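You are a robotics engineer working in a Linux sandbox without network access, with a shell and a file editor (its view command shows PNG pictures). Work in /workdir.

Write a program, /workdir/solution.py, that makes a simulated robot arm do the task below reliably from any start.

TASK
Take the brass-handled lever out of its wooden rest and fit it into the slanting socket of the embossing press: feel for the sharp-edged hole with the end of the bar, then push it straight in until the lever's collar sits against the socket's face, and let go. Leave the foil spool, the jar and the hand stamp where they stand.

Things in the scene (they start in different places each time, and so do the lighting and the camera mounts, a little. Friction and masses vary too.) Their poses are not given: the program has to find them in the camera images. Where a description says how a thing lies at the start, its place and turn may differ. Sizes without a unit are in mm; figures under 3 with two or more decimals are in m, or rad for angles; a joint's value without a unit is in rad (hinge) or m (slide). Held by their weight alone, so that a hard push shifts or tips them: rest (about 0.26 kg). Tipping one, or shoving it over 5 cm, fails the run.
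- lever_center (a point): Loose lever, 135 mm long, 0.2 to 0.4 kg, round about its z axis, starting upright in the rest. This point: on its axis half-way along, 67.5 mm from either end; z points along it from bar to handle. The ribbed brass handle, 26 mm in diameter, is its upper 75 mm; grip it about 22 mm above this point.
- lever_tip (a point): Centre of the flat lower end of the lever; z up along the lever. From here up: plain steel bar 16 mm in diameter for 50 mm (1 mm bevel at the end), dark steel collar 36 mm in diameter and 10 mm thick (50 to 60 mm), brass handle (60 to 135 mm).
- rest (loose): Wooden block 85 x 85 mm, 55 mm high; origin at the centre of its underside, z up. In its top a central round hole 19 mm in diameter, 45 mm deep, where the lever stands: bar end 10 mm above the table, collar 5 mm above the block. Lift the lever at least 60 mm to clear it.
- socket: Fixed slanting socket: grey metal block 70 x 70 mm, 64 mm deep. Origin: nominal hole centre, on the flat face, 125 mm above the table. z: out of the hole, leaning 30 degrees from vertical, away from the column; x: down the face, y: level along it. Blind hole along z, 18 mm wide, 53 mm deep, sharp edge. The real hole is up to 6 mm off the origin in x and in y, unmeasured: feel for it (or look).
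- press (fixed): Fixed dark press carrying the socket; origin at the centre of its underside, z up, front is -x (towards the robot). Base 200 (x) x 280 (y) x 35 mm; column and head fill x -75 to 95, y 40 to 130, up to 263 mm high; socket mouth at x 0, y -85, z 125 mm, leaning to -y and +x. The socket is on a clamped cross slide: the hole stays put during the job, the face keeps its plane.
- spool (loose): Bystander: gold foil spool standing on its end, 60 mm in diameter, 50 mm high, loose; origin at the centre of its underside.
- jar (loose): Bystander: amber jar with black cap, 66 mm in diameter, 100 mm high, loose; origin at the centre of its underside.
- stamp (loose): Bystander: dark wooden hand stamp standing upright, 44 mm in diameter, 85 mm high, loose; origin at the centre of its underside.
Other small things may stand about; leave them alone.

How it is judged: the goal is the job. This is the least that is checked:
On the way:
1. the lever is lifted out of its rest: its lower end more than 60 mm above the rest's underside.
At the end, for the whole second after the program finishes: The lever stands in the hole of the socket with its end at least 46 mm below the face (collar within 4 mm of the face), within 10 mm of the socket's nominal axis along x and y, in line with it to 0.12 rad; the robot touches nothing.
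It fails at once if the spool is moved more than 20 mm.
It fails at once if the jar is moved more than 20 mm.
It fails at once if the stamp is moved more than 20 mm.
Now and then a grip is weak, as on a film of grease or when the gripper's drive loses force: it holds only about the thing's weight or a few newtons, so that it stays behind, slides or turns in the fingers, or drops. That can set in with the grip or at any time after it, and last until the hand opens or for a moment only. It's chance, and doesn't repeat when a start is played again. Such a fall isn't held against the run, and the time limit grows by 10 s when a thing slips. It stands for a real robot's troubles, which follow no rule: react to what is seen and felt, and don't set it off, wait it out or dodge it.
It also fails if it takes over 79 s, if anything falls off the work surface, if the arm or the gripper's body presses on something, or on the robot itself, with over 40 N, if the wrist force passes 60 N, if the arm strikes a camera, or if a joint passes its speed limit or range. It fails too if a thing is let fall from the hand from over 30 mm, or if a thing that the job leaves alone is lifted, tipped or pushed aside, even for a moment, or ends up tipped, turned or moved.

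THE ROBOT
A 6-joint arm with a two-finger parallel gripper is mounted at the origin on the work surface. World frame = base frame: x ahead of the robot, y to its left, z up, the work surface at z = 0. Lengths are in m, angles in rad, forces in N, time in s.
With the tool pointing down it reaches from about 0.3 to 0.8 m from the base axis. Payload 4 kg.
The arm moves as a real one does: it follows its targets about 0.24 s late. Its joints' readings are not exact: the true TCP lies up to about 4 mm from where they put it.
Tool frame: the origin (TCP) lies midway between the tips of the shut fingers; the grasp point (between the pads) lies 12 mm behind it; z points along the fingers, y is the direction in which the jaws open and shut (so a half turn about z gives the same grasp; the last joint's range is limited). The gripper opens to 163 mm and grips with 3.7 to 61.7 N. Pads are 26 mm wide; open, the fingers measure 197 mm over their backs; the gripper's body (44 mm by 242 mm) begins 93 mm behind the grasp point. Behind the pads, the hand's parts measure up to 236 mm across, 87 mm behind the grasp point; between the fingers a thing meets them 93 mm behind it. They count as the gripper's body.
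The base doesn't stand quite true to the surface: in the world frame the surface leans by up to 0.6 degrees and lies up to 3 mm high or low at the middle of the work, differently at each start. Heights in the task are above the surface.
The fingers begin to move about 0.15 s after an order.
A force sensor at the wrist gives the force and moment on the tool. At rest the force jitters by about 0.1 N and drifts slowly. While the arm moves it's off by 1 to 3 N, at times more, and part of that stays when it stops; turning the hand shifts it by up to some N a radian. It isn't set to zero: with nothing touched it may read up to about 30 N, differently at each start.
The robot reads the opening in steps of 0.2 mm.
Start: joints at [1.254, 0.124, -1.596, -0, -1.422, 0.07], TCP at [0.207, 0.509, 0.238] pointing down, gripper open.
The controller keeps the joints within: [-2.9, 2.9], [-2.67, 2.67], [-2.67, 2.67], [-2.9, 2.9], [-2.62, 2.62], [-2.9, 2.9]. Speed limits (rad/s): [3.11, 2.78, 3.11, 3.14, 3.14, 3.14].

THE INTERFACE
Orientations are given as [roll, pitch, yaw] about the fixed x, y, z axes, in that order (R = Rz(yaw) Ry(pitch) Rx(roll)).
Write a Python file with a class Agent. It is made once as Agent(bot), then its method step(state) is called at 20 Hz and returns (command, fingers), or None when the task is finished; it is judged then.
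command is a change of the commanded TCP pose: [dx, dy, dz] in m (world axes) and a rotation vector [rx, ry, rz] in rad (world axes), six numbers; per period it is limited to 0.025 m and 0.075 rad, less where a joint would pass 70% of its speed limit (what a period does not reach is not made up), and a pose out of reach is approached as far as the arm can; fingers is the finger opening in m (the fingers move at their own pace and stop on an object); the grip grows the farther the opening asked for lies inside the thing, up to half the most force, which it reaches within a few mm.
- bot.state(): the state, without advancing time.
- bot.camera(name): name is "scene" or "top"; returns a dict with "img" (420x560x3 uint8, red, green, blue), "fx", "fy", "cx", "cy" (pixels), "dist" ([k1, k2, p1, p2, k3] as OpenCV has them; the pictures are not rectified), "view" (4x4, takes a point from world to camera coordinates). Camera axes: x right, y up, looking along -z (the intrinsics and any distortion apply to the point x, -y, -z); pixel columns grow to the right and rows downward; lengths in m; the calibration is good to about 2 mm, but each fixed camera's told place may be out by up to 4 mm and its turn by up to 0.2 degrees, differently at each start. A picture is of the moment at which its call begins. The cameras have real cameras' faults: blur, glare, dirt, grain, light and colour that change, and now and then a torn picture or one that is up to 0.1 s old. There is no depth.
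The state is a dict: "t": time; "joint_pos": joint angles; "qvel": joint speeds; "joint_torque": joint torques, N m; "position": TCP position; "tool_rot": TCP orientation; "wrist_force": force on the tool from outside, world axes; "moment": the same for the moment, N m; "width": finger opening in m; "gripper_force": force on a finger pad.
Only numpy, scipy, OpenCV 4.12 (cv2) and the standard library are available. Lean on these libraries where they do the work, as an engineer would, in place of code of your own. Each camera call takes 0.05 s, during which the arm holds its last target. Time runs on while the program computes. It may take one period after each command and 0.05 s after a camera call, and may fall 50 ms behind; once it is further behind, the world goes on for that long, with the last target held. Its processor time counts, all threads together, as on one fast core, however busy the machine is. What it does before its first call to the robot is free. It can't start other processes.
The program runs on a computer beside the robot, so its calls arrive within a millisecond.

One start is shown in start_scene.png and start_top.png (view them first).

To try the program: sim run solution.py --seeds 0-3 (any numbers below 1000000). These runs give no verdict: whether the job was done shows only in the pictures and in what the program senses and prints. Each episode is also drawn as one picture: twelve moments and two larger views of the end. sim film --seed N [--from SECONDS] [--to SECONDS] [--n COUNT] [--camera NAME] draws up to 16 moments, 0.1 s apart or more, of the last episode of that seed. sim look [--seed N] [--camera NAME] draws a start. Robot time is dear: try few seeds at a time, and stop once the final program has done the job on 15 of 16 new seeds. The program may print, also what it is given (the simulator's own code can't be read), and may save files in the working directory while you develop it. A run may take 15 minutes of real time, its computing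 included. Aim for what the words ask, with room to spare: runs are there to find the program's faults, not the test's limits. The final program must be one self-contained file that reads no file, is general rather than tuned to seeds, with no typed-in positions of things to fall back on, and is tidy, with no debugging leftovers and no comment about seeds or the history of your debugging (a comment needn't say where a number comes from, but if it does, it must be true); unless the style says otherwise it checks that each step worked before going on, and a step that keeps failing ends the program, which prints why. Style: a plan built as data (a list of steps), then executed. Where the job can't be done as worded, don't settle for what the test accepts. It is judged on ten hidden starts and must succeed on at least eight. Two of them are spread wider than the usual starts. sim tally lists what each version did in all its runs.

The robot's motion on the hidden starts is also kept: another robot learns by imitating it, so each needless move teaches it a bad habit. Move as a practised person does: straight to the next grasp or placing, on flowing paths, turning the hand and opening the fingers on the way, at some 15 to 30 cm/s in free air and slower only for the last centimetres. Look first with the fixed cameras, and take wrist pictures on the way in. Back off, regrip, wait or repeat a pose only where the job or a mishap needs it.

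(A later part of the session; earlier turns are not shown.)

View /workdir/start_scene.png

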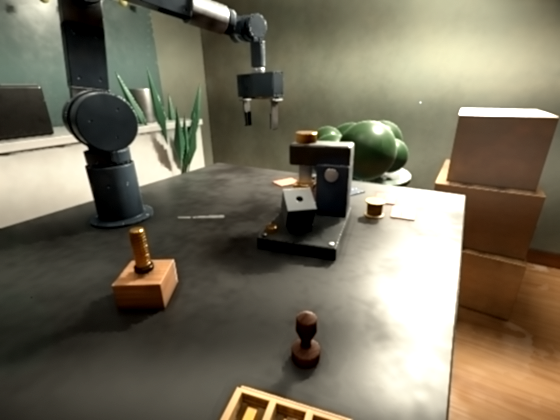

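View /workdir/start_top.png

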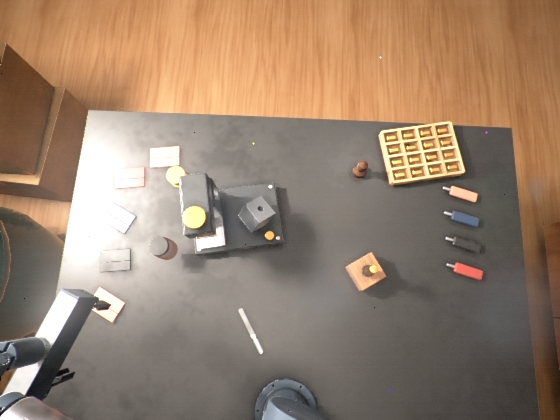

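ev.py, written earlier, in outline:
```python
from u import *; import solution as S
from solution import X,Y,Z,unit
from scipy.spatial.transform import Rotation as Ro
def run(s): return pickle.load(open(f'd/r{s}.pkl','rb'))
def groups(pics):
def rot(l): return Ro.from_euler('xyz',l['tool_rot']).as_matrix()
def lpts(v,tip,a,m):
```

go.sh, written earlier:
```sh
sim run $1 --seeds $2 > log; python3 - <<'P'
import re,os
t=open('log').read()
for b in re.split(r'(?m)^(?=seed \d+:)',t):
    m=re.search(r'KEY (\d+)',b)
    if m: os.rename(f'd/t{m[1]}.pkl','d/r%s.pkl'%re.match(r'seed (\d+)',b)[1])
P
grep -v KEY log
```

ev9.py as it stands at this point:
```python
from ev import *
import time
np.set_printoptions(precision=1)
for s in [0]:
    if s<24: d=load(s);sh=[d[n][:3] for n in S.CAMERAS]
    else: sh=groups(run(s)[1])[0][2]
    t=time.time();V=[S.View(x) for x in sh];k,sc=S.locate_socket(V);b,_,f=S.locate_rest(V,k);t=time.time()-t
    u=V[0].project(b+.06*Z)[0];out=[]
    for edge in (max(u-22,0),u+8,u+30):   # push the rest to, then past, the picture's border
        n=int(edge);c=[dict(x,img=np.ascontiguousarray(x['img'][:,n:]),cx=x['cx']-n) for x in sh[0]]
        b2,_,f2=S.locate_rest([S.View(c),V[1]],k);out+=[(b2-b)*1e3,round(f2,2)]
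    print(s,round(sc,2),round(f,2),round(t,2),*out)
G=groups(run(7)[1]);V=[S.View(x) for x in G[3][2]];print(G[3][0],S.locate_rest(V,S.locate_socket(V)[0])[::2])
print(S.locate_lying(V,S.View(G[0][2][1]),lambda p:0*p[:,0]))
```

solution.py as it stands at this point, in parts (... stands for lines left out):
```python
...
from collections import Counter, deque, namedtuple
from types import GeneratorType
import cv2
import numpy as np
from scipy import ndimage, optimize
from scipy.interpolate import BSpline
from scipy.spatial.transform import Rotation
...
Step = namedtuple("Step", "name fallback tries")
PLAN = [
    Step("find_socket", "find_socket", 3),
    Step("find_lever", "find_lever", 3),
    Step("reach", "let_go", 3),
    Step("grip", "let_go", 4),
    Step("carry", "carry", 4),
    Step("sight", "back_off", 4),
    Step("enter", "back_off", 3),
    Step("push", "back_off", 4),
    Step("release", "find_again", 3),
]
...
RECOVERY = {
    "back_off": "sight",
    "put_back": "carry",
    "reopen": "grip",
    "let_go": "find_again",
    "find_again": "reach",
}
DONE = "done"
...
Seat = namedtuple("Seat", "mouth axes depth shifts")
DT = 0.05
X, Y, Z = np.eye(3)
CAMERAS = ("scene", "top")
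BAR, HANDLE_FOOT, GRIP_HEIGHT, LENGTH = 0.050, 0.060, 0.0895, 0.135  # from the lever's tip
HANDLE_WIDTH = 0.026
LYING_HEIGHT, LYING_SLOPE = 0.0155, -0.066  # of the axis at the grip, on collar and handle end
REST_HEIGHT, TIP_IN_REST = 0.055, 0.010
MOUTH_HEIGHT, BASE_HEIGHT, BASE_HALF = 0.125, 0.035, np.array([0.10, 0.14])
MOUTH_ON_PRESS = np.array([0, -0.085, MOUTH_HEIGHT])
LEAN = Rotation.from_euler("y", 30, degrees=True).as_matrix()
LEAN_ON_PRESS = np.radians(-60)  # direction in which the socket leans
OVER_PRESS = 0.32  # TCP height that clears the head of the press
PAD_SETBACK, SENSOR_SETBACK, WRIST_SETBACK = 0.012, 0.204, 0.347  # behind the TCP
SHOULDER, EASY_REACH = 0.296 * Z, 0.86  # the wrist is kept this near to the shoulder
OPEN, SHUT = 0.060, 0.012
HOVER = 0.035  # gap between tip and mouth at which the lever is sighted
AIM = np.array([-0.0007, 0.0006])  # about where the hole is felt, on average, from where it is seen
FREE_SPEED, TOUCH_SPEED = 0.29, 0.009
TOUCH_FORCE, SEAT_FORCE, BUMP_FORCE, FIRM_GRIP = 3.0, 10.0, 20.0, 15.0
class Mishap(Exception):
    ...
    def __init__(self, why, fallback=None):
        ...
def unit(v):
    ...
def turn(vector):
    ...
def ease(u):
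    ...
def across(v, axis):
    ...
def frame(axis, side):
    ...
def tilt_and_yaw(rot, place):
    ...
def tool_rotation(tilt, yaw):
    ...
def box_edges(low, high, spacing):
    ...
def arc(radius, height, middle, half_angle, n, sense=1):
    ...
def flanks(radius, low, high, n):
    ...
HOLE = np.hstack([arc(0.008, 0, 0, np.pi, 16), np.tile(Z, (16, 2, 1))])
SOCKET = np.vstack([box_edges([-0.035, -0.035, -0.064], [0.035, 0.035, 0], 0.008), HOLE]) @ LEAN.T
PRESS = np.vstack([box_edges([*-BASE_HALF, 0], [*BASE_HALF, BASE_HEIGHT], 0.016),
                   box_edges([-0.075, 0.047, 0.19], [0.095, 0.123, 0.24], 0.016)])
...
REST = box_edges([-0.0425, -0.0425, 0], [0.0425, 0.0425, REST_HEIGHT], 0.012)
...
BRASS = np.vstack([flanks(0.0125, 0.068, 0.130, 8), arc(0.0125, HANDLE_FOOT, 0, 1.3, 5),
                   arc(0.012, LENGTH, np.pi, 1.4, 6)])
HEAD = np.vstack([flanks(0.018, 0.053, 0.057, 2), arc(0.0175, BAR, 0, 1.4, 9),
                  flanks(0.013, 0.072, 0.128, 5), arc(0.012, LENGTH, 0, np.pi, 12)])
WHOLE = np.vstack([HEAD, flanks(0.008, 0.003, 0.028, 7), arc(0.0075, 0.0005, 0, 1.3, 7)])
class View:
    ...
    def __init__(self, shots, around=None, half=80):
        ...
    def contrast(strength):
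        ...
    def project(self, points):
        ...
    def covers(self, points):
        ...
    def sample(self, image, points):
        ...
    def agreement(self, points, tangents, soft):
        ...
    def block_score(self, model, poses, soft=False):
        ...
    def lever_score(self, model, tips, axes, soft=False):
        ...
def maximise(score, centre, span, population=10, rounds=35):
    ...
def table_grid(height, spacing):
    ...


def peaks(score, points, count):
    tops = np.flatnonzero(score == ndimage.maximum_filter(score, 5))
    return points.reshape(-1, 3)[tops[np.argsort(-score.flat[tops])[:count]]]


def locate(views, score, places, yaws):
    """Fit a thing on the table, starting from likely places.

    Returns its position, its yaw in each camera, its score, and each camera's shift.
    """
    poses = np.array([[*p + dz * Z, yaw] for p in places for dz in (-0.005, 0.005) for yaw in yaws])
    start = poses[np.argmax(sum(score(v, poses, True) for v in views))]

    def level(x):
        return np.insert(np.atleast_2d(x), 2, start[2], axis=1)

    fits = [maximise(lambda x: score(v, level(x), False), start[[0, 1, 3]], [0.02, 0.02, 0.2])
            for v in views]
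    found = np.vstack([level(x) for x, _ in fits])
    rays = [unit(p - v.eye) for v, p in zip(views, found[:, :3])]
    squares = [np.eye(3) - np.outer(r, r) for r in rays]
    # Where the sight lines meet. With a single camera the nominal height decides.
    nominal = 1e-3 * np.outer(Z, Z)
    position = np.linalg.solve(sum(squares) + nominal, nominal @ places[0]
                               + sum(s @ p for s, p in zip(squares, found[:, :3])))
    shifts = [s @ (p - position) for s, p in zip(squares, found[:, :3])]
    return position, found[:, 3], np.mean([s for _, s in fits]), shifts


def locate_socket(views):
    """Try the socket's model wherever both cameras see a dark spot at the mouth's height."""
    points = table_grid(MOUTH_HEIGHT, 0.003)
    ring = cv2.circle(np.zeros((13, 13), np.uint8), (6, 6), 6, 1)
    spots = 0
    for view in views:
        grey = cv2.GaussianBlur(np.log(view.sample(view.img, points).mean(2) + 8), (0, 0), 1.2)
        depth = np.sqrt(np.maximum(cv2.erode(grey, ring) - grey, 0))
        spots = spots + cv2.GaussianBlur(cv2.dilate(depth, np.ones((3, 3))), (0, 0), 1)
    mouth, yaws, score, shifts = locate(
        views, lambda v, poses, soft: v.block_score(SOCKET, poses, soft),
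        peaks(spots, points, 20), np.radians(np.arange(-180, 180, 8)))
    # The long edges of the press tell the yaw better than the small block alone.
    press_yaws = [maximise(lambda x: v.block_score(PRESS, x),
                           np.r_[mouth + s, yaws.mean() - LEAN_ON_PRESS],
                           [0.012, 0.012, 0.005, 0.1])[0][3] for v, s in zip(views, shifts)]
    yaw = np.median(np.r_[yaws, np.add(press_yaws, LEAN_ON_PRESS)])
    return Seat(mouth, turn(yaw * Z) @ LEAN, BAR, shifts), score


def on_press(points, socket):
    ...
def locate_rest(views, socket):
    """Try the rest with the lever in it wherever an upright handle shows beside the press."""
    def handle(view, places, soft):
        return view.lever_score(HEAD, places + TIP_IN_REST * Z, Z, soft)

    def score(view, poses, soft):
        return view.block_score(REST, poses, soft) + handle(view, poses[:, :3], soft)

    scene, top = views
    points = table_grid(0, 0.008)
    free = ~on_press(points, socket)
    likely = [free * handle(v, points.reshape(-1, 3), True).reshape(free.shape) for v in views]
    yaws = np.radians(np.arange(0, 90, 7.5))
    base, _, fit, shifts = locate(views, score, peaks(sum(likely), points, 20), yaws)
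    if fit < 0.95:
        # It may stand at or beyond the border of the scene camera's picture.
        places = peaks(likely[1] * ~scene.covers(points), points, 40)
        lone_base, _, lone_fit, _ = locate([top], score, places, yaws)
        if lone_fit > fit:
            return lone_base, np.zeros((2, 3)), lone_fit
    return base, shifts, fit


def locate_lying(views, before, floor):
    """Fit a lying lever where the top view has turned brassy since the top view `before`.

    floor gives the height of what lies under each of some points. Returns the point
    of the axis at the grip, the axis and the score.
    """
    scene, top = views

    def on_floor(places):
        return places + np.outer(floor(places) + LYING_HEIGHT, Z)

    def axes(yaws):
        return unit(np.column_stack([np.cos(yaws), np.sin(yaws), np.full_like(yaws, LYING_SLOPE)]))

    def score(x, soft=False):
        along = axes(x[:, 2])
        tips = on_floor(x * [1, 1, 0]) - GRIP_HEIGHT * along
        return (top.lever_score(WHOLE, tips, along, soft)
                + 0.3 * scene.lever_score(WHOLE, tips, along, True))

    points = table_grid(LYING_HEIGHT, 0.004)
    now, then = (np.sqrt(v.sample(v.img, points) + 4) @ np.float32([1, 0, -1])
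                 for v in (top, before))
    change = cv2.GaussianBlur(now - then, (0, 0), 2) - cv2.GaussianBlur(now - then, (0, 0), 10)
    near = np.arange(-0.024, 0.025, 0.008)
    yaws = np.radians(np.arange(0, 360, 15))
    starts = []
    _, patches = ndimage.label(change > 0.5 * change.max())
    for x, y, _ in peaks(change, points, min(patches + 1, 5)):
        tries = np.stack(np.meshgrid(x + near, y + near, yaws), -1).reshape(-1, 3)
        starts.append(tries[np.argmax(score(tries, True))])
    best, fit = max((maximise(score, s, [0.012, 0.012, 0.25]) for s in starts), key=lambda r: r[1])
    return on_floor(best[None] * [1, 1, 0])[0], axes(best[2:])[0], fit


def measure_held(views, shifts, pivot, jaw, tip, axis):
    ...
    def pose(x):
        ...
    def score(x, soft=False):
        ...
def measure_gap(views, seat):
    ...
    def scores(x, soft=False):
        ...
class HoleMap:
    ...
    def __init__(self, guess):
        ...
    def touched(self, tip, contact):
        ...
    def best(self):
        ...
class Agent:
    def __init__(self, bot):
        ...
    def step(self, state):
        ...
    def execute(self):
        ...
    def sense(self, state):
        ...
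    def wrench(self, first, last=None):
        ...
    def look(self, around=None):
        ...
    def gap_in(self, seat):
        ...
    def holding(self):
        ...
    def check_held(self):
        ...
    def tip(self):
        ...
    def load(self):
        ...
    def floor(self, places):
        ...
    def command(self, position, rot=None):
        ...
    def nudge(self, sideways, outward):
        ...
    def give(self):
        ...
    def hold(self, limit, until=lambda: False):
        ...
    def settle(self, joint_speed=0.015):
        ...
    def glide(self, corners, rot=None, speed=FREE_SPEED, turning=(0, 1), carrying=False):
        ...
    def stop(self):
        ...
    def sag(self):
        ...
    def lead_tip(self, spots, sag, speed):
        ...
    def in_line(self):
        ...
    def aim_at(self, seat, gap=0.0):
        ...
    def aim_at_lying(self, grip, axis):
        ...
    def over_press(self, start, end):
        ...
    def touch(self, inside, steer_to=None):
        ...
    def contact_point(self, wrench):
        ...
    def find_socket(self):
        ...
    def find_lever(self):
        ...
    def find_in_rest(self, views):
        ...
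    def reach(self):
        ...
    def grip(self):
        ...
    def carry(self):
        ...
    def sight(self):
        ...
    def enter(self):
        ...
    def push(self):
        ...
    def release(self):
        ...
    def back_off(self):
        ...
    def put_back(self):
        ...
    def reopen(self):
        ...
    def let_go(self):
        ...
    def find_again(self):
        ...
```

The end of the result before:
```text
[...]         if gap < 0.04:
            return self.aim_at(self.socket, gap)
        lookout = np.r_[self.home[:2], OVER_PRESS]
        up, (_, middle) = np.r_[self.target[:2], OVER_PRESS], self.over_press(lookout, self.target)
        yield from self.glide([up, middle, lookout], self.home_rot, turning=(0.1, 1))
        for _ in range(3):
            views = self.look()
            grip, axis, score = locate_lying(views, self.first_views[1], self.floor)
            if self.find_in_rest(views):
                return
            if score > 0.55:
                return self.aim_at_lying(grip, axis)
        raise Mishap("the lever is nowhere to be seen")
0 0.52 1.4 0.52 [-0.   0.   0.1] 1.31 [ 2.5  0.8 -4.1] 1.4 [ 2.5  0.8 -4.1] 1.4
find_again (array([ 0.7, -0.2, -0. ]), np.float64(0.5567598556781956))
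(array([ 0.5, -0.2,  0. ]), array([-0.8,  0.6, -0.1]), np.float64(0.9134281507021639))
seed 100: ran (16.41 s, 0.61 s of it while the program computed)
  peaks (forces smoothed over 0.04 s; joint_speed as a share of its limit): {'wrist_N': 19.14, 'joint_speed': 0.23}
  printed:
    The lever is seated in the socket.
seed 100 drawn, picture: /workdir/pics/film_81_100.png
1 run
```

```bash
cd /workdir; sim run solution.py --seeds 101-115 | grep -v -e printed | sed 's/(forces.*limit)//'
```

```text
seed 101: ran (19.15 s, 0.65 s of it while the program computed)
  peaks : {'wrist_N': 12.33, 'joint_speed': 0.41}
    The lever is seated in the socket.
seed 102: ran (15.98 s, 0.68 s of it while the program computed)
  peaks : {'wrist_N': 16.56, 'joint_speed': 0.21}
    The lever is seated in the socket.
seed 103: ran (2.95 s, 0.75 s of it while the program computed)
  peaks : {'wrist_N': 0.04, 'joint_speed': 0.0}
    0.3 s, find_socket: the socket is not to be seen
    0.9 s, find_socket: the socket is not to be seen
    1.4 s, find_socket: the socket is not to be seen
    Giving up: find_socket does not succeed.
seed 104: ran (18.06 s, 0.66 s of it while the program computed)
  peaks : {'wrist_N': 12.56, 'joint_speed': 0.23}
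    The lever is seated in the socket.
seed 105: ran (16.41 s, 0.66 s of it while the program computed)
  peaks : {'wrist_N': 13.14, 'joint_speed': 0.26}
    The lever is seated in the socket.
seed 106: ran (19.29 s, 0.64 s of it while the program computed)
  peaks : {'wrist_N': 11.97, 'joint_speed': 0.3}
    The lever is seated in the socket.
seed 107: ran (16.82 s, 0.57 s of it while the program computed)
  peaks : {'wrist_N': 13.75, 'joint_speed': 0.24}
    The lever is seated in the socket.
seed 108: ran (16.97 s, 0.57 s of it while the program computed)
  peaks : {'wrist_N': 13.11, 'joint_speed': 0.24}
    The lever is seated in the socket.
seed 109: ran (16.52 s, 0.67 s of it while the program computed)
  peaks : {'wrist_N': 14.18, 'joint_speed': 0.24}
    The lever is seated in the socket.
seed 110: ran (18.42 s, 0.68 s of it while the program computed)
  peaks : {'wrist_N': 12.62, 'joint_speed': 0.24}
    The lever is seated in the socket.
seed 111: ran (15.74 s, 0.69 s of it while the program computed)
  peaks : {'wrist_N': 15.37, 'joint_speed': 0.26}
    The lever is seated in the socket.
seed 112: ran (16.35 s, 0.6 s of it while the program computed)
  peaks : {'wrist_N': 18.09, 'joint_speed': 0.23}
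    The lever is seated in the socket.
seed 113: ran (20.52 s, 0.57 s of it while the program computed)
  peaks : {'wrist_N': 14.07, 'joint_speed': 0.23}
    6.3 s, carry: the lever has left the fingers
    The lever is seated in the socket.
seed 114: ran (16.12 s, 0.57 s of it while the program computed)
  peaks : {'wrist_N': 12.65, 'joint_speed': 0.54}
    The lever is seated in the socket.
seed 115: ran (16.67 s, 0.53 s of it while the program computed)
  peaks : {'wrist_N': 12.92, 'joint_speed': 0.3}
    The lever is seated in the socket.
seed 101 drawn, picture: /workdir/pics/film_96_101.png
seed 102 drawn, picture: /workdir/pics/film_96_102.png
seed 104 drawn, picture: /workdir/pics/film_96_104.png
seed 105 drawn, picture: /workdir/pics/film_96_105.png
seed 106 drawn, picture: /workdir/pics/film_96_106.png
seed 107 drawn, picture: /workdir/pics/film_96_107.png
seed 108 drawn, picture: /workdir/pics/film_96_108.png
seed 109 drawn, picture: /workdir/pics/film_96_109.png
seed 110 drawn, picture: /workdir/pics/film_96_110.png
seed 111 drawn, picture: /workdir/pics/film_96_111.png
seed 112 drawn, picture: /workdir/pics/film_96_112.png
seed 113 drawn, picture: /workdir/pics/film_96_113.png
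seed 114 drawn, picture: /workdir/pics/film_96_114.png
seed 115 drawn, picture: /workdir/pics/film_96_115.png
15 run
```

```bash
cd /workdir; bash go.sh grab.py 103 | head -1; python3 - <<'E'
from ev import *
import glob
T=[]
for s in range(100,116):
    f=glob.glob(f'pics/film_*_{s}.png')
    if f: im=cv2.imread(f[0])[675+90:675+320,600+170:600+430];T.append(cv2.putText(cv2.resize(im,None,fx=1.5,fy=1.5,interpolation=cv2.INTER_CUBIC),str(s),(5,25),0,.8,(0,255,255),2))
T.append(T[0]*0)
cv2.imwrite('z2.png',np.vstack([np.hstack(T[4*i:4*i+4]) for i in range(4)]))
d=pickle.load(open('d/r103.pkl','rb'));pickle.dump(d,open('d/s103.pkl','wb'));V=[S.View(d[n][:3]) for n in S.CAMERAS];k,sc=S.locate_socket(V);print(k,sc)
cv2.imwrite('z.png',cv2.resize(np.hstack([v.img[...,::-1] for v in V]),None,fx=1.6,fy=1.6,interpolation=cv2.INTER_CUBIC).clip(0,255))
E
```

View /workdir/z2.png

View /workdir/z.png

View /workdir/pics/film_96_113.png

```text
seed 103: ran (1.8 s)
Seat(mouth=array([ 0.41, -0.27,  0.13]), axes=array([[-0.84, -0.23, -0.49],
       [ 0.2 , -0.97,  0.11],
       [-0.5 ,  0.  ,  0.87]]), depth=0.05, shifts=[array([ 0.  ,  0.01, -0.  ]), array([-0.  , -0.01,  0.  ])]) 0.26047179172986057
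[ WARN:0@1.039] global loadsave.cpp:1063 imwrite_ Unsupported depth image for selected encoder is fallbacked to CV_8U.
```

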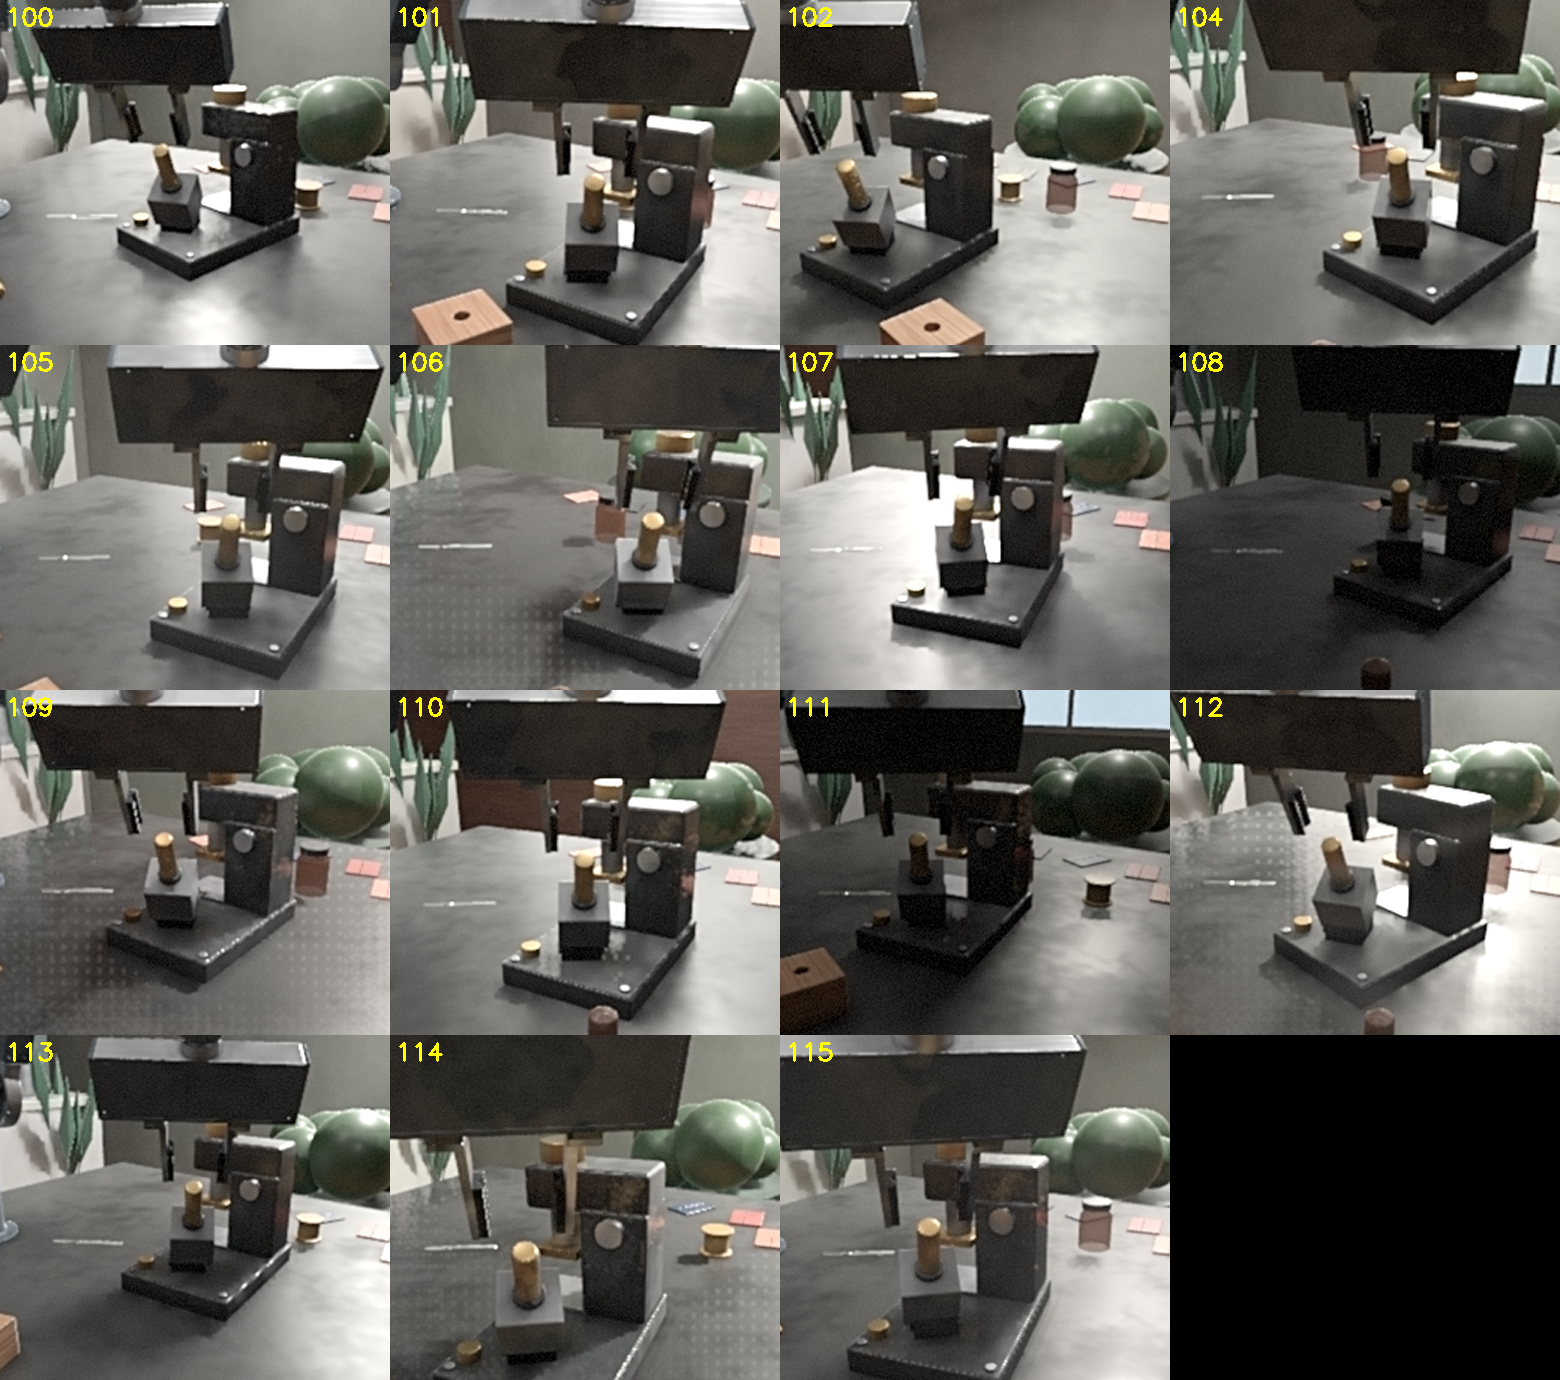

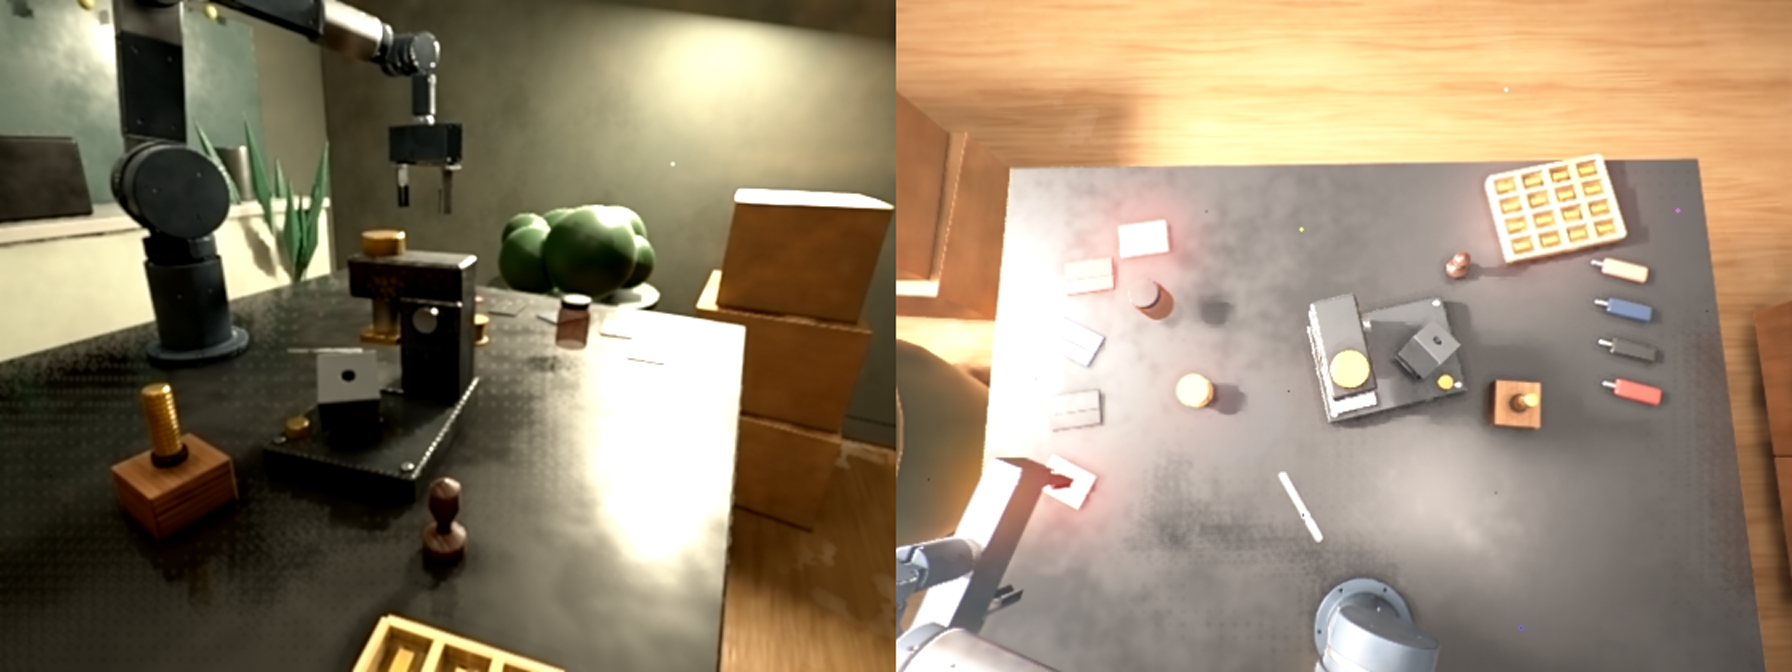

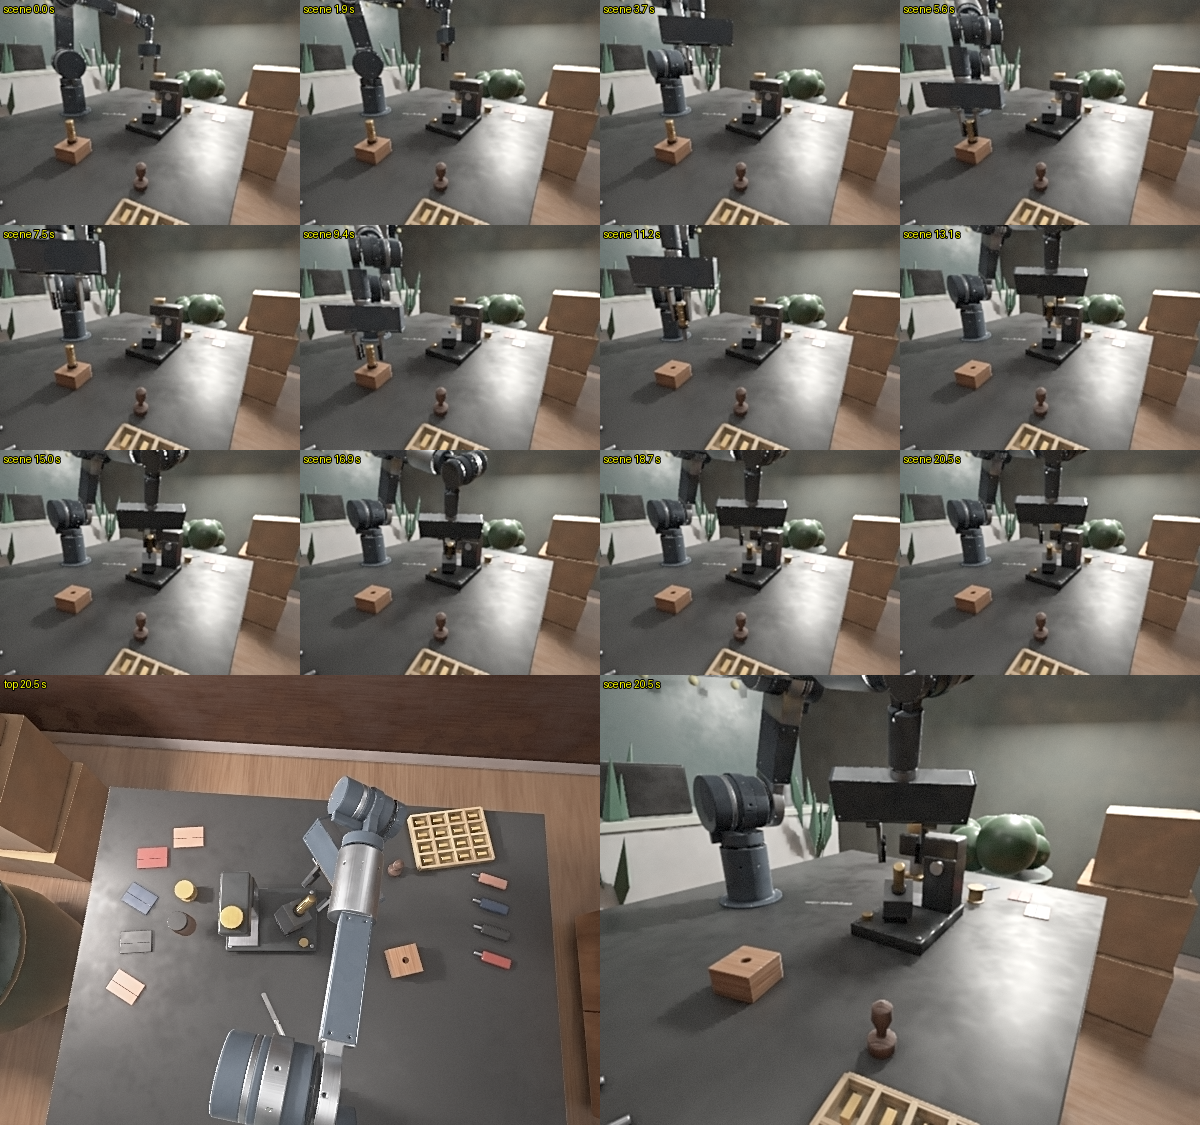

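```bash
cd /workdir; cp solution.py v2.py; python3 - <<'E'
t=open('solution.py').read()
def between(a,b,new):
    global t
    i=t.index(a);j=t.index(b,i);t=t[:i]+new+t[j:]
between('    """Try the socket\'s model wherever',"    # The long edges",'''    """Try the socket's model wherever both cameras see a dark spot near the mouth's height."""
    ring = cv2.circle(np.zeros((13, 13), np.uint8), (6, 6), 6, 1)

    def dark_spots(view, layer):
        grey = cv2.GaussianBlur(np.log(view.sample(view.img, layer).mean(2) + 8), (0, 0), 1.2)
        depth = np.sqrt(np.maximum(cv2.erode(grey, ring) - grey, 0))
        return cv2.GaussianBlur(depth, (0, 0), 1.2)

    layers = np.array([table_grid(MOUTH_HEIGHT + dz, 0.003) for dz in np.linspace(-0.012, 0.012, 7)])
    spots = np.array([np.prod([0.03 + dark_spots(v, layer) for v in views], axis=0)
                      for layer in layers])
    mouth, yaws, score, shifts = locate(
        views, lambda v, poses, soft: v.block_score(SOCKET, poses, soft),
        peaks(spots, layers, 30), np.radians(np.arange(-180, 180, 8)))
''')
between("    poses = np.array([[*p + dz","    start =","    poses = np.array([[*place, yaw] for place in places for yaw in yaws])\n")
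between("    scene, top = views\n    points = table_grid(0, 0.008)","    if fit < 0.95","""    scene, top = views
    points = table_grid(0, 0.008)
    free = ~on_press(points, socket)
    likely = [free * handle(v, points.reshape(-1, 3), True).reshape(free.shape) for v in views]
    yaws = np.radians(np.arange(0, 90, 7.5))
    places = np.vstack([peaks(sum(likely), points, 15), peaks(likely[1], points, 5)])
    places = np.vstack([places + dz * Z for dz in (0, -0.006, 0.006)])
    base, _, fit, shifts = locate(views, score, places, yaws)
""")
open('solution.py','w').write(t)
E
cat > ev10.py <<'E'
from ev import *
import v2,time
np.set_printoptions(precision=1)
rng=np.random.default_rng(0)
def shots(s):
    if s<24 or s==103: d=load(s);return [d[n][:3] for n in S.CAMERAS]
    return groups(run(s)[1])[0][2]
def shake(sh):
    out=[]
    for x in sh:
        T=np.eye(4);T[:3,3]=rng.uniform(-.004,.004,3);out.append([dict(c,view=c['view']@T) for c in x])
    return out
bad={'new':0,'old':0}
for s in [103]+list(range(36)):
    sh=shots(s);t=time.time();V=[S.View(x) for x in sh];k,sc=S.locate_socket(V);b,_,f=S.locate_rest(V,k);t=time.time()-t
    k0,sc0=v2.locate_socket(V);b0=v2.locate_rest(V,k)[0];o=[]
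    for i in range(4):
        V=[S.View(x) for x in shake(sh)]
        for nm,M in(('new',S),('old',v2)):
            k2,s2=M.locate_socket(V);b2,_,f2=M.locate_rest(V,k)
            w=(np.linalg.norm(k2.mouth-k.mouth)>.012 or s2<.9*sc, np.linalg.norm(b2-b)>.012 or f2<.9*f)
            if any(w): bad[nm]+=1;o.append((nm,round(float(s2),2),round(float(f2),2)))
    print(s,k.mouth*1e3,(k.mouth-k0.mouth)*1e3,(b-b0)*1e3,round(sc,2),round(f,2),round(t,2),o)
print(bad)
E
OMP_NUM_THREADS=1 python3 ev10.py
```

```text
103 [ 525.9 -139.5  114.3] [120.7 131.9 -12.5] [ 0.1  0.2 -0.8] 0.58 0.8 0.57 [('new', 0.58, 1.12), ('old', 0.58, 1.13), ('new', 0.58, 0.71), ('old', 0.27, 1.08), ('new', 0.58, 1.08), ('old', 0.57, 1.08), ('new', 0.58, 1.14), ('old', 0.26, 1.13)]
0 [589.6  49.7 131.4] [ 0.1 -0.2  0. ] [ 0.1 -0.3  0.1] 0.52 1.4 0.47 []
1 [642.6 140.5 121.6] [-0.2 -0.   0.1] [ 0.  -0.2 -0.8] 0.57 1.34 0.47 []
2 [531.4 -36.1 125.3] [-0.2 -0.1  1.1] [-0.3 -0.2 -1.2] 0.54 1.25 0.43 []
3 [482.6  31.9 124.2] [ 0.1 -0.1  0.8] [-0.  -0.   0.2] 0.57 1.25 0.44 []
4 [563.6  86.5 129.9] [ 0.  -0.1 -0.2] [-0.2 -0.1 -0.2] 0.54 1.3 0.43 []
5 [542.3 -23.2 125.3] [ 0.1  0.2 -0.4] [-0.   0.1  0.2] 0.6 1.37 0.42 []
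6 [586.3 -32.1 125.6] [ 0.1 -0.1  0.5] [-0.  -0.1 -0.2] 0.58 1.32 0.47 []
7 [643.3 -44.1 128.3] [-0.  -0.  -0.1] [-0.   0.   0.5] 0.65 1.44 0.53 []
8 [497.5  -1.6 119.5] [ 0.  -0.   0.2] [ 0.1 -0.1  0.2] 0.61 1.42 0.45 [('old', 0.6, 1.28)]
9 [686.2  28.5 126.3] [-0.   0.  -0.6] [ 0.2 -0.2 -0.8] 0.52 1.16 0.47 [('new', 0.46, 1.17)]
10 [564.4 -79.5 127.6] [-0.1 -0.  -0.1] [ 0.  -0.1 -0.5] 0.58 1.41 0.51 []
11 [417.9 -83.  123.1] [-0.1  0.1  0.1] [ 0.1  0.2 -0.5] 0.65 1.13 0.5 []
12 [459.9  97.7 121.7] [-0.1  0.1  0.1] [ 0.  -0.2 -0.5] 0.67 1.41 0.56 []
13 [638.9 -81.  128.1] [ 0.1 -0.3  0.1] [-0.   0.1 -0.3] 0.54 1.26 0.51 [('new', 0.46, 1.29)]
14 [567.1  48.5 124.6] [-0.5 -0.4  0.7] [-0.1 -0.  -0.2] 0.58 1.08 0.54 []
15 [516.7 -92.5 119.9] [-0.   0.   0.1] [-0.3  0.1 -0.1] 0.63 1.48 0.52 []
16 [506.6  83.2 124.6] [ 0.1 -0.2 -0.1] [-0.  -0.1  0.6] 0.59 1.31 0.5 []
17 [658.5 -11.3 125.1] [-0.2 -0.   0.5] [-0. -0.  0.] 0.59 1.38 0.5 []
18 [524.3  34.6 121.9] [-0.   0.  -0.2] [ 0.4  0.1 -1.1] 0.53 1.18 0.53 []
19 [570.7  78.3 127.8] [ 0.1 -0.  -0. ] [-0.1  0.1 -0.2] 0.6 1.54 0.49 []
20 [613.   22.  126.8] [ 0.1  0.1 -0.1] [ 0.2 -0.1  0. ] 0.62 1.35 0.48 []
21 [584.8 -72.6 130.1] [ 0.   0.  -0.1] [-0.5 -0.   1. ] 0.6 1.49 0.51 []
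22 [678.3   3.7 123.9] [-0.1 -0.1  0.5] [ 0.3 -0.1 -0.6] 0.61 1.5 0.52 []
23 [601.1 -67.9 128.8] [ 0.1 -0.1 -0.1] [ 0.2 -0.1 -0.6] 0.6 1.38 0.54 []
24 [530.8  29.3 120.2] [-0.  -0.1  0. ] [-0.1  0.   0.1] 0.61 1.61 0.48 []
25 [ 427.2 -167.   126.4] [-0.  -0.1 -0.3] [-0.1  0.1  0.1] 0.55 1.22 0.46 []
26 [531.1 -18.9 119.6] [ 0.  -0.   0.3] [-0.  0.  0.] 0.62 1.38 0.48 []
27 [ 700.9 -111.9  126.3] [-0.1 -0.2  0.6] [ 0.1 -0.1 -0.5] 0.58 1.33 0.53 []
28 [600.2 138.6 129.5] [ 0.1 -0.1 -0. ] [0.1 0.4 0.9] 0.61 1.15 0.49 []
29 [542.3  98.7 124.3] [ 0.2  0.4 -0. ] [-0.2  0.3  1. ] 0.56 1.22 0.46 []
30 [532.8 -82.2 119.9] [ 0.1 -0.1  0.1] [ 0.2 -0.   0.1] 0.65 1.48 0.51 []
31 [689.8 -31.1 129.8] [ 0.2 -0.2 -0.1] [-0.2 -0.   0.7] 0.55 1.33 0.45 [('old', 0.23, 1.32)]
32 [590.4   3.3 124.5] [-0.1  0.1  0.1] [-0.8  0.2  0.6] 0.6 1.38 0.5 []
33 [626.7  38.1 124.1] [-0.   0.1  0.5] [ 0.2  0.  -1.7] 0.64 1.51 0.45 []
34 [523.9  31.1 124.8] [-0.1  0.   0.5] [-0.1  0.   0.2] 0.63 1.48 0.46 []
35 [499.2  19.8 127.3] [ 0.1  0.  -0.2] [-0.2  0.2 -0.5] 0.64 1.33 0.56 []
{'new': 6, 'old': 6}
```

```bash
cd /workdir; python3 - <<'E'
t=open('solution.py').read()
def rep(a,b):
    global t
    assert t.count(a)==1,a
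    t=t.replace(a,b)
def between(a,b,new):
    global t
    i=t.index(a);j=t.index(b,i);t=t[:i]+new+t[j:]
between("def locate(views","def locate_socket",'''def locate(views, score, places, yaws):
    """Fit a thing on the table, starting from likely places.

    Returns its position, its yaw in each camera, its score, and each camera's shift.
    """
    poses = np.array([[*place, yaw] for place in places for yaw in yaws])
    start = poses[np.argmax(sum(score(v, poses, True) for v in views))]

    def fit(view, pose, reach, soft):
        """Refine a pose in one camera, in yaw and square to the line of sight."""
        moves = np.zeros((3, 4))
        moves[:2, :3], moves[2, 3] = frame(unit(pose[:3] - view.eye), X).T[:2], 1
        x, best = maximise(lambda x: score(view, pose + x @ moves, soft), np.zeros(3),
                           [reach, reach, 12 * reach], rounds=20)
        return pose + x @ moves, best

    fits = [fit(v, fit(v, start, 0.016, True)[0], 0.004, False) for v in views]
    found = np.array([pose for pose, _ in fits])
    rays = [unit(p - v.eye) for v, p in zip(views, found[:, :3])]
    squares = [np.eye(3) - np.outer(r, r) for r in rays]
    # Where the sight lines meet. With a single camera the height it started from decides.
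    level = 1e-3 * np.outer(Z, Z)
    position = np.linalg.solve(sum(squares) + level, level @ start[:3]
                               + sum(s @ p for s, p in zip(squares, found[:, :3])))
    shifts = [s @ (p - position) for s, p in zip(squares, found[:, :3])]
    return position, found[:, 3], np.mean([best for _, best in fits]), shifts


''')
rep('''    layers = np.array([table_grid(MOUTH_HEIGHT + dz, 0.003) for dz in np.linspace(-0.012, 0.012, 7)])
''','''    layers = np.array([table_grid(z, 0.003) for z in MOUTH_HEIGHT + np.linspace(-0.016, 0.016, 9)])
''')
rep('''    places = np.vstack([peaks(sum(likely), points, 15), peaks(likely[1], points, 5)])
    places = np.vstack([places + dz * Z for dz in (0, -0.006, 0.006)])
''','''    places = np.vstack([peaks(sum(likely), points, 8), peaks(likely[1], points, 10)])
    places = np.vstack([places + dz * Z for dz in np.linspace(-0.012, 0.012, 5)])
''')
open('solution.py','w').write(t)
E
sed -i "s/for nm,M in(('new',S),('old',v2)):/for nm,M in(('new',S),):/; s/uniform(-.004,.004/uniform(-.005,.005/; s/>.012/>.016/g; s/range(4)/range(6)/" ev10.py; OMP_NUM_THREADS=1 python3 ev10.py; sed -i 's/for s in \[0\]:/for s in range(0,24,2):/' ev9.py; python3 ev9.py
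```

```text
103 [ 525.9 -139.5  114.3] [120.7 131.8 -12.4] [ 1.6  0.1 -2.5] 0.58 0.97 0.65 [('new', 0.58, 0.86), ('new', 0.58, 1.11), ('new', 0.58, 0.88)]
0 [589.6  49.7 131.4] [ 0.1 -0.2  0. ] [ 0.1 -0.1  0.1] 0.52 1.4 0.53 []
1 [642.6 140.7 121.8] [-0.2  0.1  0.2] [ 0.  -0.3 -0.6] 0.57 1.34 0.57 []
2 [531.4 -36.1 125.3] [-0.2 -0.1  1.1] [ 0.  -0.2 -1.5] 0.54 1.25 0.55 []
3 [482.7  31.9 123.4] [ 0.1 -0.2 -0. ] [-0.1  0.1 -0.1] 0.57 1.25 0.6 []
4 [563.5  86.6 130.1] [-0.  -0.  -0.1] [-0.1  0.  -0.3] 0.54 1.3 0.57 []
5 [542.  -23.4 125.7] [-0.2 -0.1 -0. ] [0.1 0.  0.2] 0.58 1.37 0.6 []
6 [586.4 -32.1 125.5] [ 0.1 -0.1  0.4] [-0.1  0.1  0.2] 0.58 1.35 0.51 []
7 [643.3 -44.1 128. ] [-0.  -0.1 -0.3] [-0.  -0.1  0.1] 0.65 1.44 0.59 []
8 [497.6  -1.6 119.1] [ 0.1  0.  -0.2] [-0.  -0.   0.1] 0.62 1.42 0.57 []
9 [686.3  28.5 126.3] [ 0.  -0.  -0.6] [ 0.2 -0.3 -0.9] 0.52 1.17 0.56 [('new', 0.42, 1.18), ('new', 0.47, 1.13)]
10 [564.4 -79.5 127.6] [-0.1 -0.  -0.2] [ 0.1 -0.1 -0.5] 0.58 1.41 0.55 []
11 [417.9 -82.9 123.1] [-0.1  0.1  0. ] [ 0.2  0.  -0.3] 0.65 1.13 0.56 []
12 [460.   97.6 121.8] [0.  0.1 0.2] [ 0.2 -0.  -0.5] 0.67 1.42 0.66 []
13 [638.8 -80.8 128.2] [ 0.  -0.2  0.2] [ 0.1 -0.3 -0.8] 0.54 1.28 0.52 []
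14 [567.8  48.8 124. ] [ 0.2 -0.1  0.1] [-0.8  0.4  0.9] 0.58 1.09 0.58 []
15 [516.6 -92.5 119.9] [-0.1  0.1  0.1] [-0.1 -0.  -0.2] 0.63 1.47 0.51 []
16 [506.5  83.1 124.6] [ 0.  -0.3 -0.1] [-0.1  0.1  0.5] 0.59 1.31 0.53 []
17 [658.6 -11.5 125.1] [-0.1 -0.1  0.5] [ 0.  -0.1  0. ] 0.59 1.38 0.52 []
18 [524.3  34.6 122.1] [-0.1  0.  -0. ] [ 0.3  0.1 -0.9] 0.54 1.18 0.53 []
19 [570.9  78.5 127.6] [ 0.3  0.1 -0.3] [ 0.   0.1 -0.5] 0.6 1.55 0.54 []
20 [613.1  22.1 126.7] [ 0.1  0.1 -0.3] [ 0.  -0.1  0.2] 0.62 1.34 0.58 []
21 [584.8 -72.6 130.3] [-0.  0.  0.] [-0.4  0.   1.3] 0.59 1.49 0.58 []
22 [678.2   3.7 123.7] [-0.2 -0.1  0.3] [ 0.4 -0.1 -0.6] 0.61 1.5 0.58 []
23 [601.1 -67.9 128.5] [ 0.2 -0.  -0.4] [ 0.   0.  -0.5] 0.6 1.4 0.56 []
24 [530.8  29.4 120.1] [-0. -0. -0.] [-0.3  0.   0.8] 0.61 1.63 0.59 []
25 [ 427.  -166.9  126.5] [-0.2  0.1 -0.1] [-0.  0.  0.] 0.55 1.23 0.54 []
26 [531.1 -18.8 119.5] [0.  0.  0.1] [ 0.  -0.1 -0.3] 0.62 1.37 0.6 []
27 [ 700.9 -111.9  126.2] [-0.1 -0.2  0.4] [ 0.  -0.2 -0.6] 0.58 1.33 0.54 []
28 [600.3 138.5 129.6] [ 0.1 -0.2  0. ] [0.2 0.3 0.3] 0.61 1.14 0.54 []
29 [542.3  98.7 124.2] [ 0.2  0.4 -0.1] [-0.3  0.3  1.3] 0.56 1.22 0.5 []
30 [532.8 -82.  120. ] [0.  0.1 0.2] [ 0.1  0.2 -0. ] 0.65 1.49 0.59 [('new', 0.65, 0.99)]
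31 [689.9 -31.  129.5] [ 0.2 -0.1 -0.4] [ 0.  -0.   0.6] 0.55 1.33 0.57 []
32 [590.4   3.3 124.3] [-0.   0.1 -0.1] [-0.6  0.1  0.2] 0.6 1.37 0.59 []
33 [626.7  38.  124. ] [-0.1 -0.   0.4] [ 0.3  0.1 -1.3] 0.64 1.51 0.59 []
34 [524.4  31.2 124.1] [ 0.4  0.2 -0.3] [ 0.1 -0.   0.5] 0.63 1.49 0.56 []
35 [499.1  19.8 127.2] [-0.   0.  -0.3] [0.  0.1 0.4] 0.64 1.32 0.6 []
{'new': 6, 'old': 0}
0 0.52 1.4 0.56 [ 0.   0.  -0.1] 1.31 [ 2.6  1.1 -4.2] 1.4 [ 2.6  1.1 -4.2] 1.4
2 0.54 1.25 0.58 [ 0.  -0.  -0.1] 1.19 [0.1 1.  1.7] 1.23 [0.1 1.  1.7] 1.23
4 0.54 1.3 0.51 [ 0.1  0.1 -0. ] 1.23 [-0.2 -2.5 -4.7] 1.15 [-0.2 -2.5 -4.7] 1.15
6 0.58 1.35 0.53 [ 0.1  0.1 -0. ] 1.26 [-0.4 -2.4 -2.2] 1.21 [-0.4 -2.4 -2.2] 1.21
8 0.62 1.42 0.56 [0.1 0.2 0.3] 1.29 [-0.8 -0.6  1.6] 1.44 [-0.8 -0.6  1.6] 1.44
10 0.58 1.41 0.62 [0.1 0.1 0.1] 1.31 [-0.6 -1.6 -1.3] 1.3 [-0.6 -1.6 -1.3] 1.3
12 0.67 1.42 0.54 [ 0.1  0.  -0. ] 1.35 [-0.4  0.   1. ] 1.3 [-0.4  0.   1. ] 1.3
14 0.58 1.09 0.53 [0.2 0.2 0. ] 1.04 [ 0.8  0.3 -1. ] 1.01 [ 0.8  0.3 -1. ] 1.01
16 0.59 1.31 0.65 [ 0.  0. -0.] 1.27 [-2.  -3.3 -2.5] 1.11 [-2.  -3.3 -2.5] 1.11
18 0.54 1.18 0.57 [ 0.1  0.1 -0. ] 1.1 [-0.7  0.1  1.3] 1.03 [-0.7  0.1  1.3] 1.03
20 0.62 1.34 0.48 [-0.  -0.1 -0.1] 1.28 [-0.1 -1.4 -3.4] 1.44 [-0.1 -1.4 -3.4] 1.44
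22 0.61 1.5 0.48 [ 0.1  0.1 -0.1] 1.37 [-0.5 -1.7 -1. ] 1.51 [-0.5 -1.7 -1. ] 1.51
find_again (array([ 0.7, -0.2, -0. ]), np.float64(0.5492782473408646))
(array([ 0.5, -0.2,  0. ]), array([-0.8,  0.6, -0.1]), np.float64(0.9134281507021639))
```

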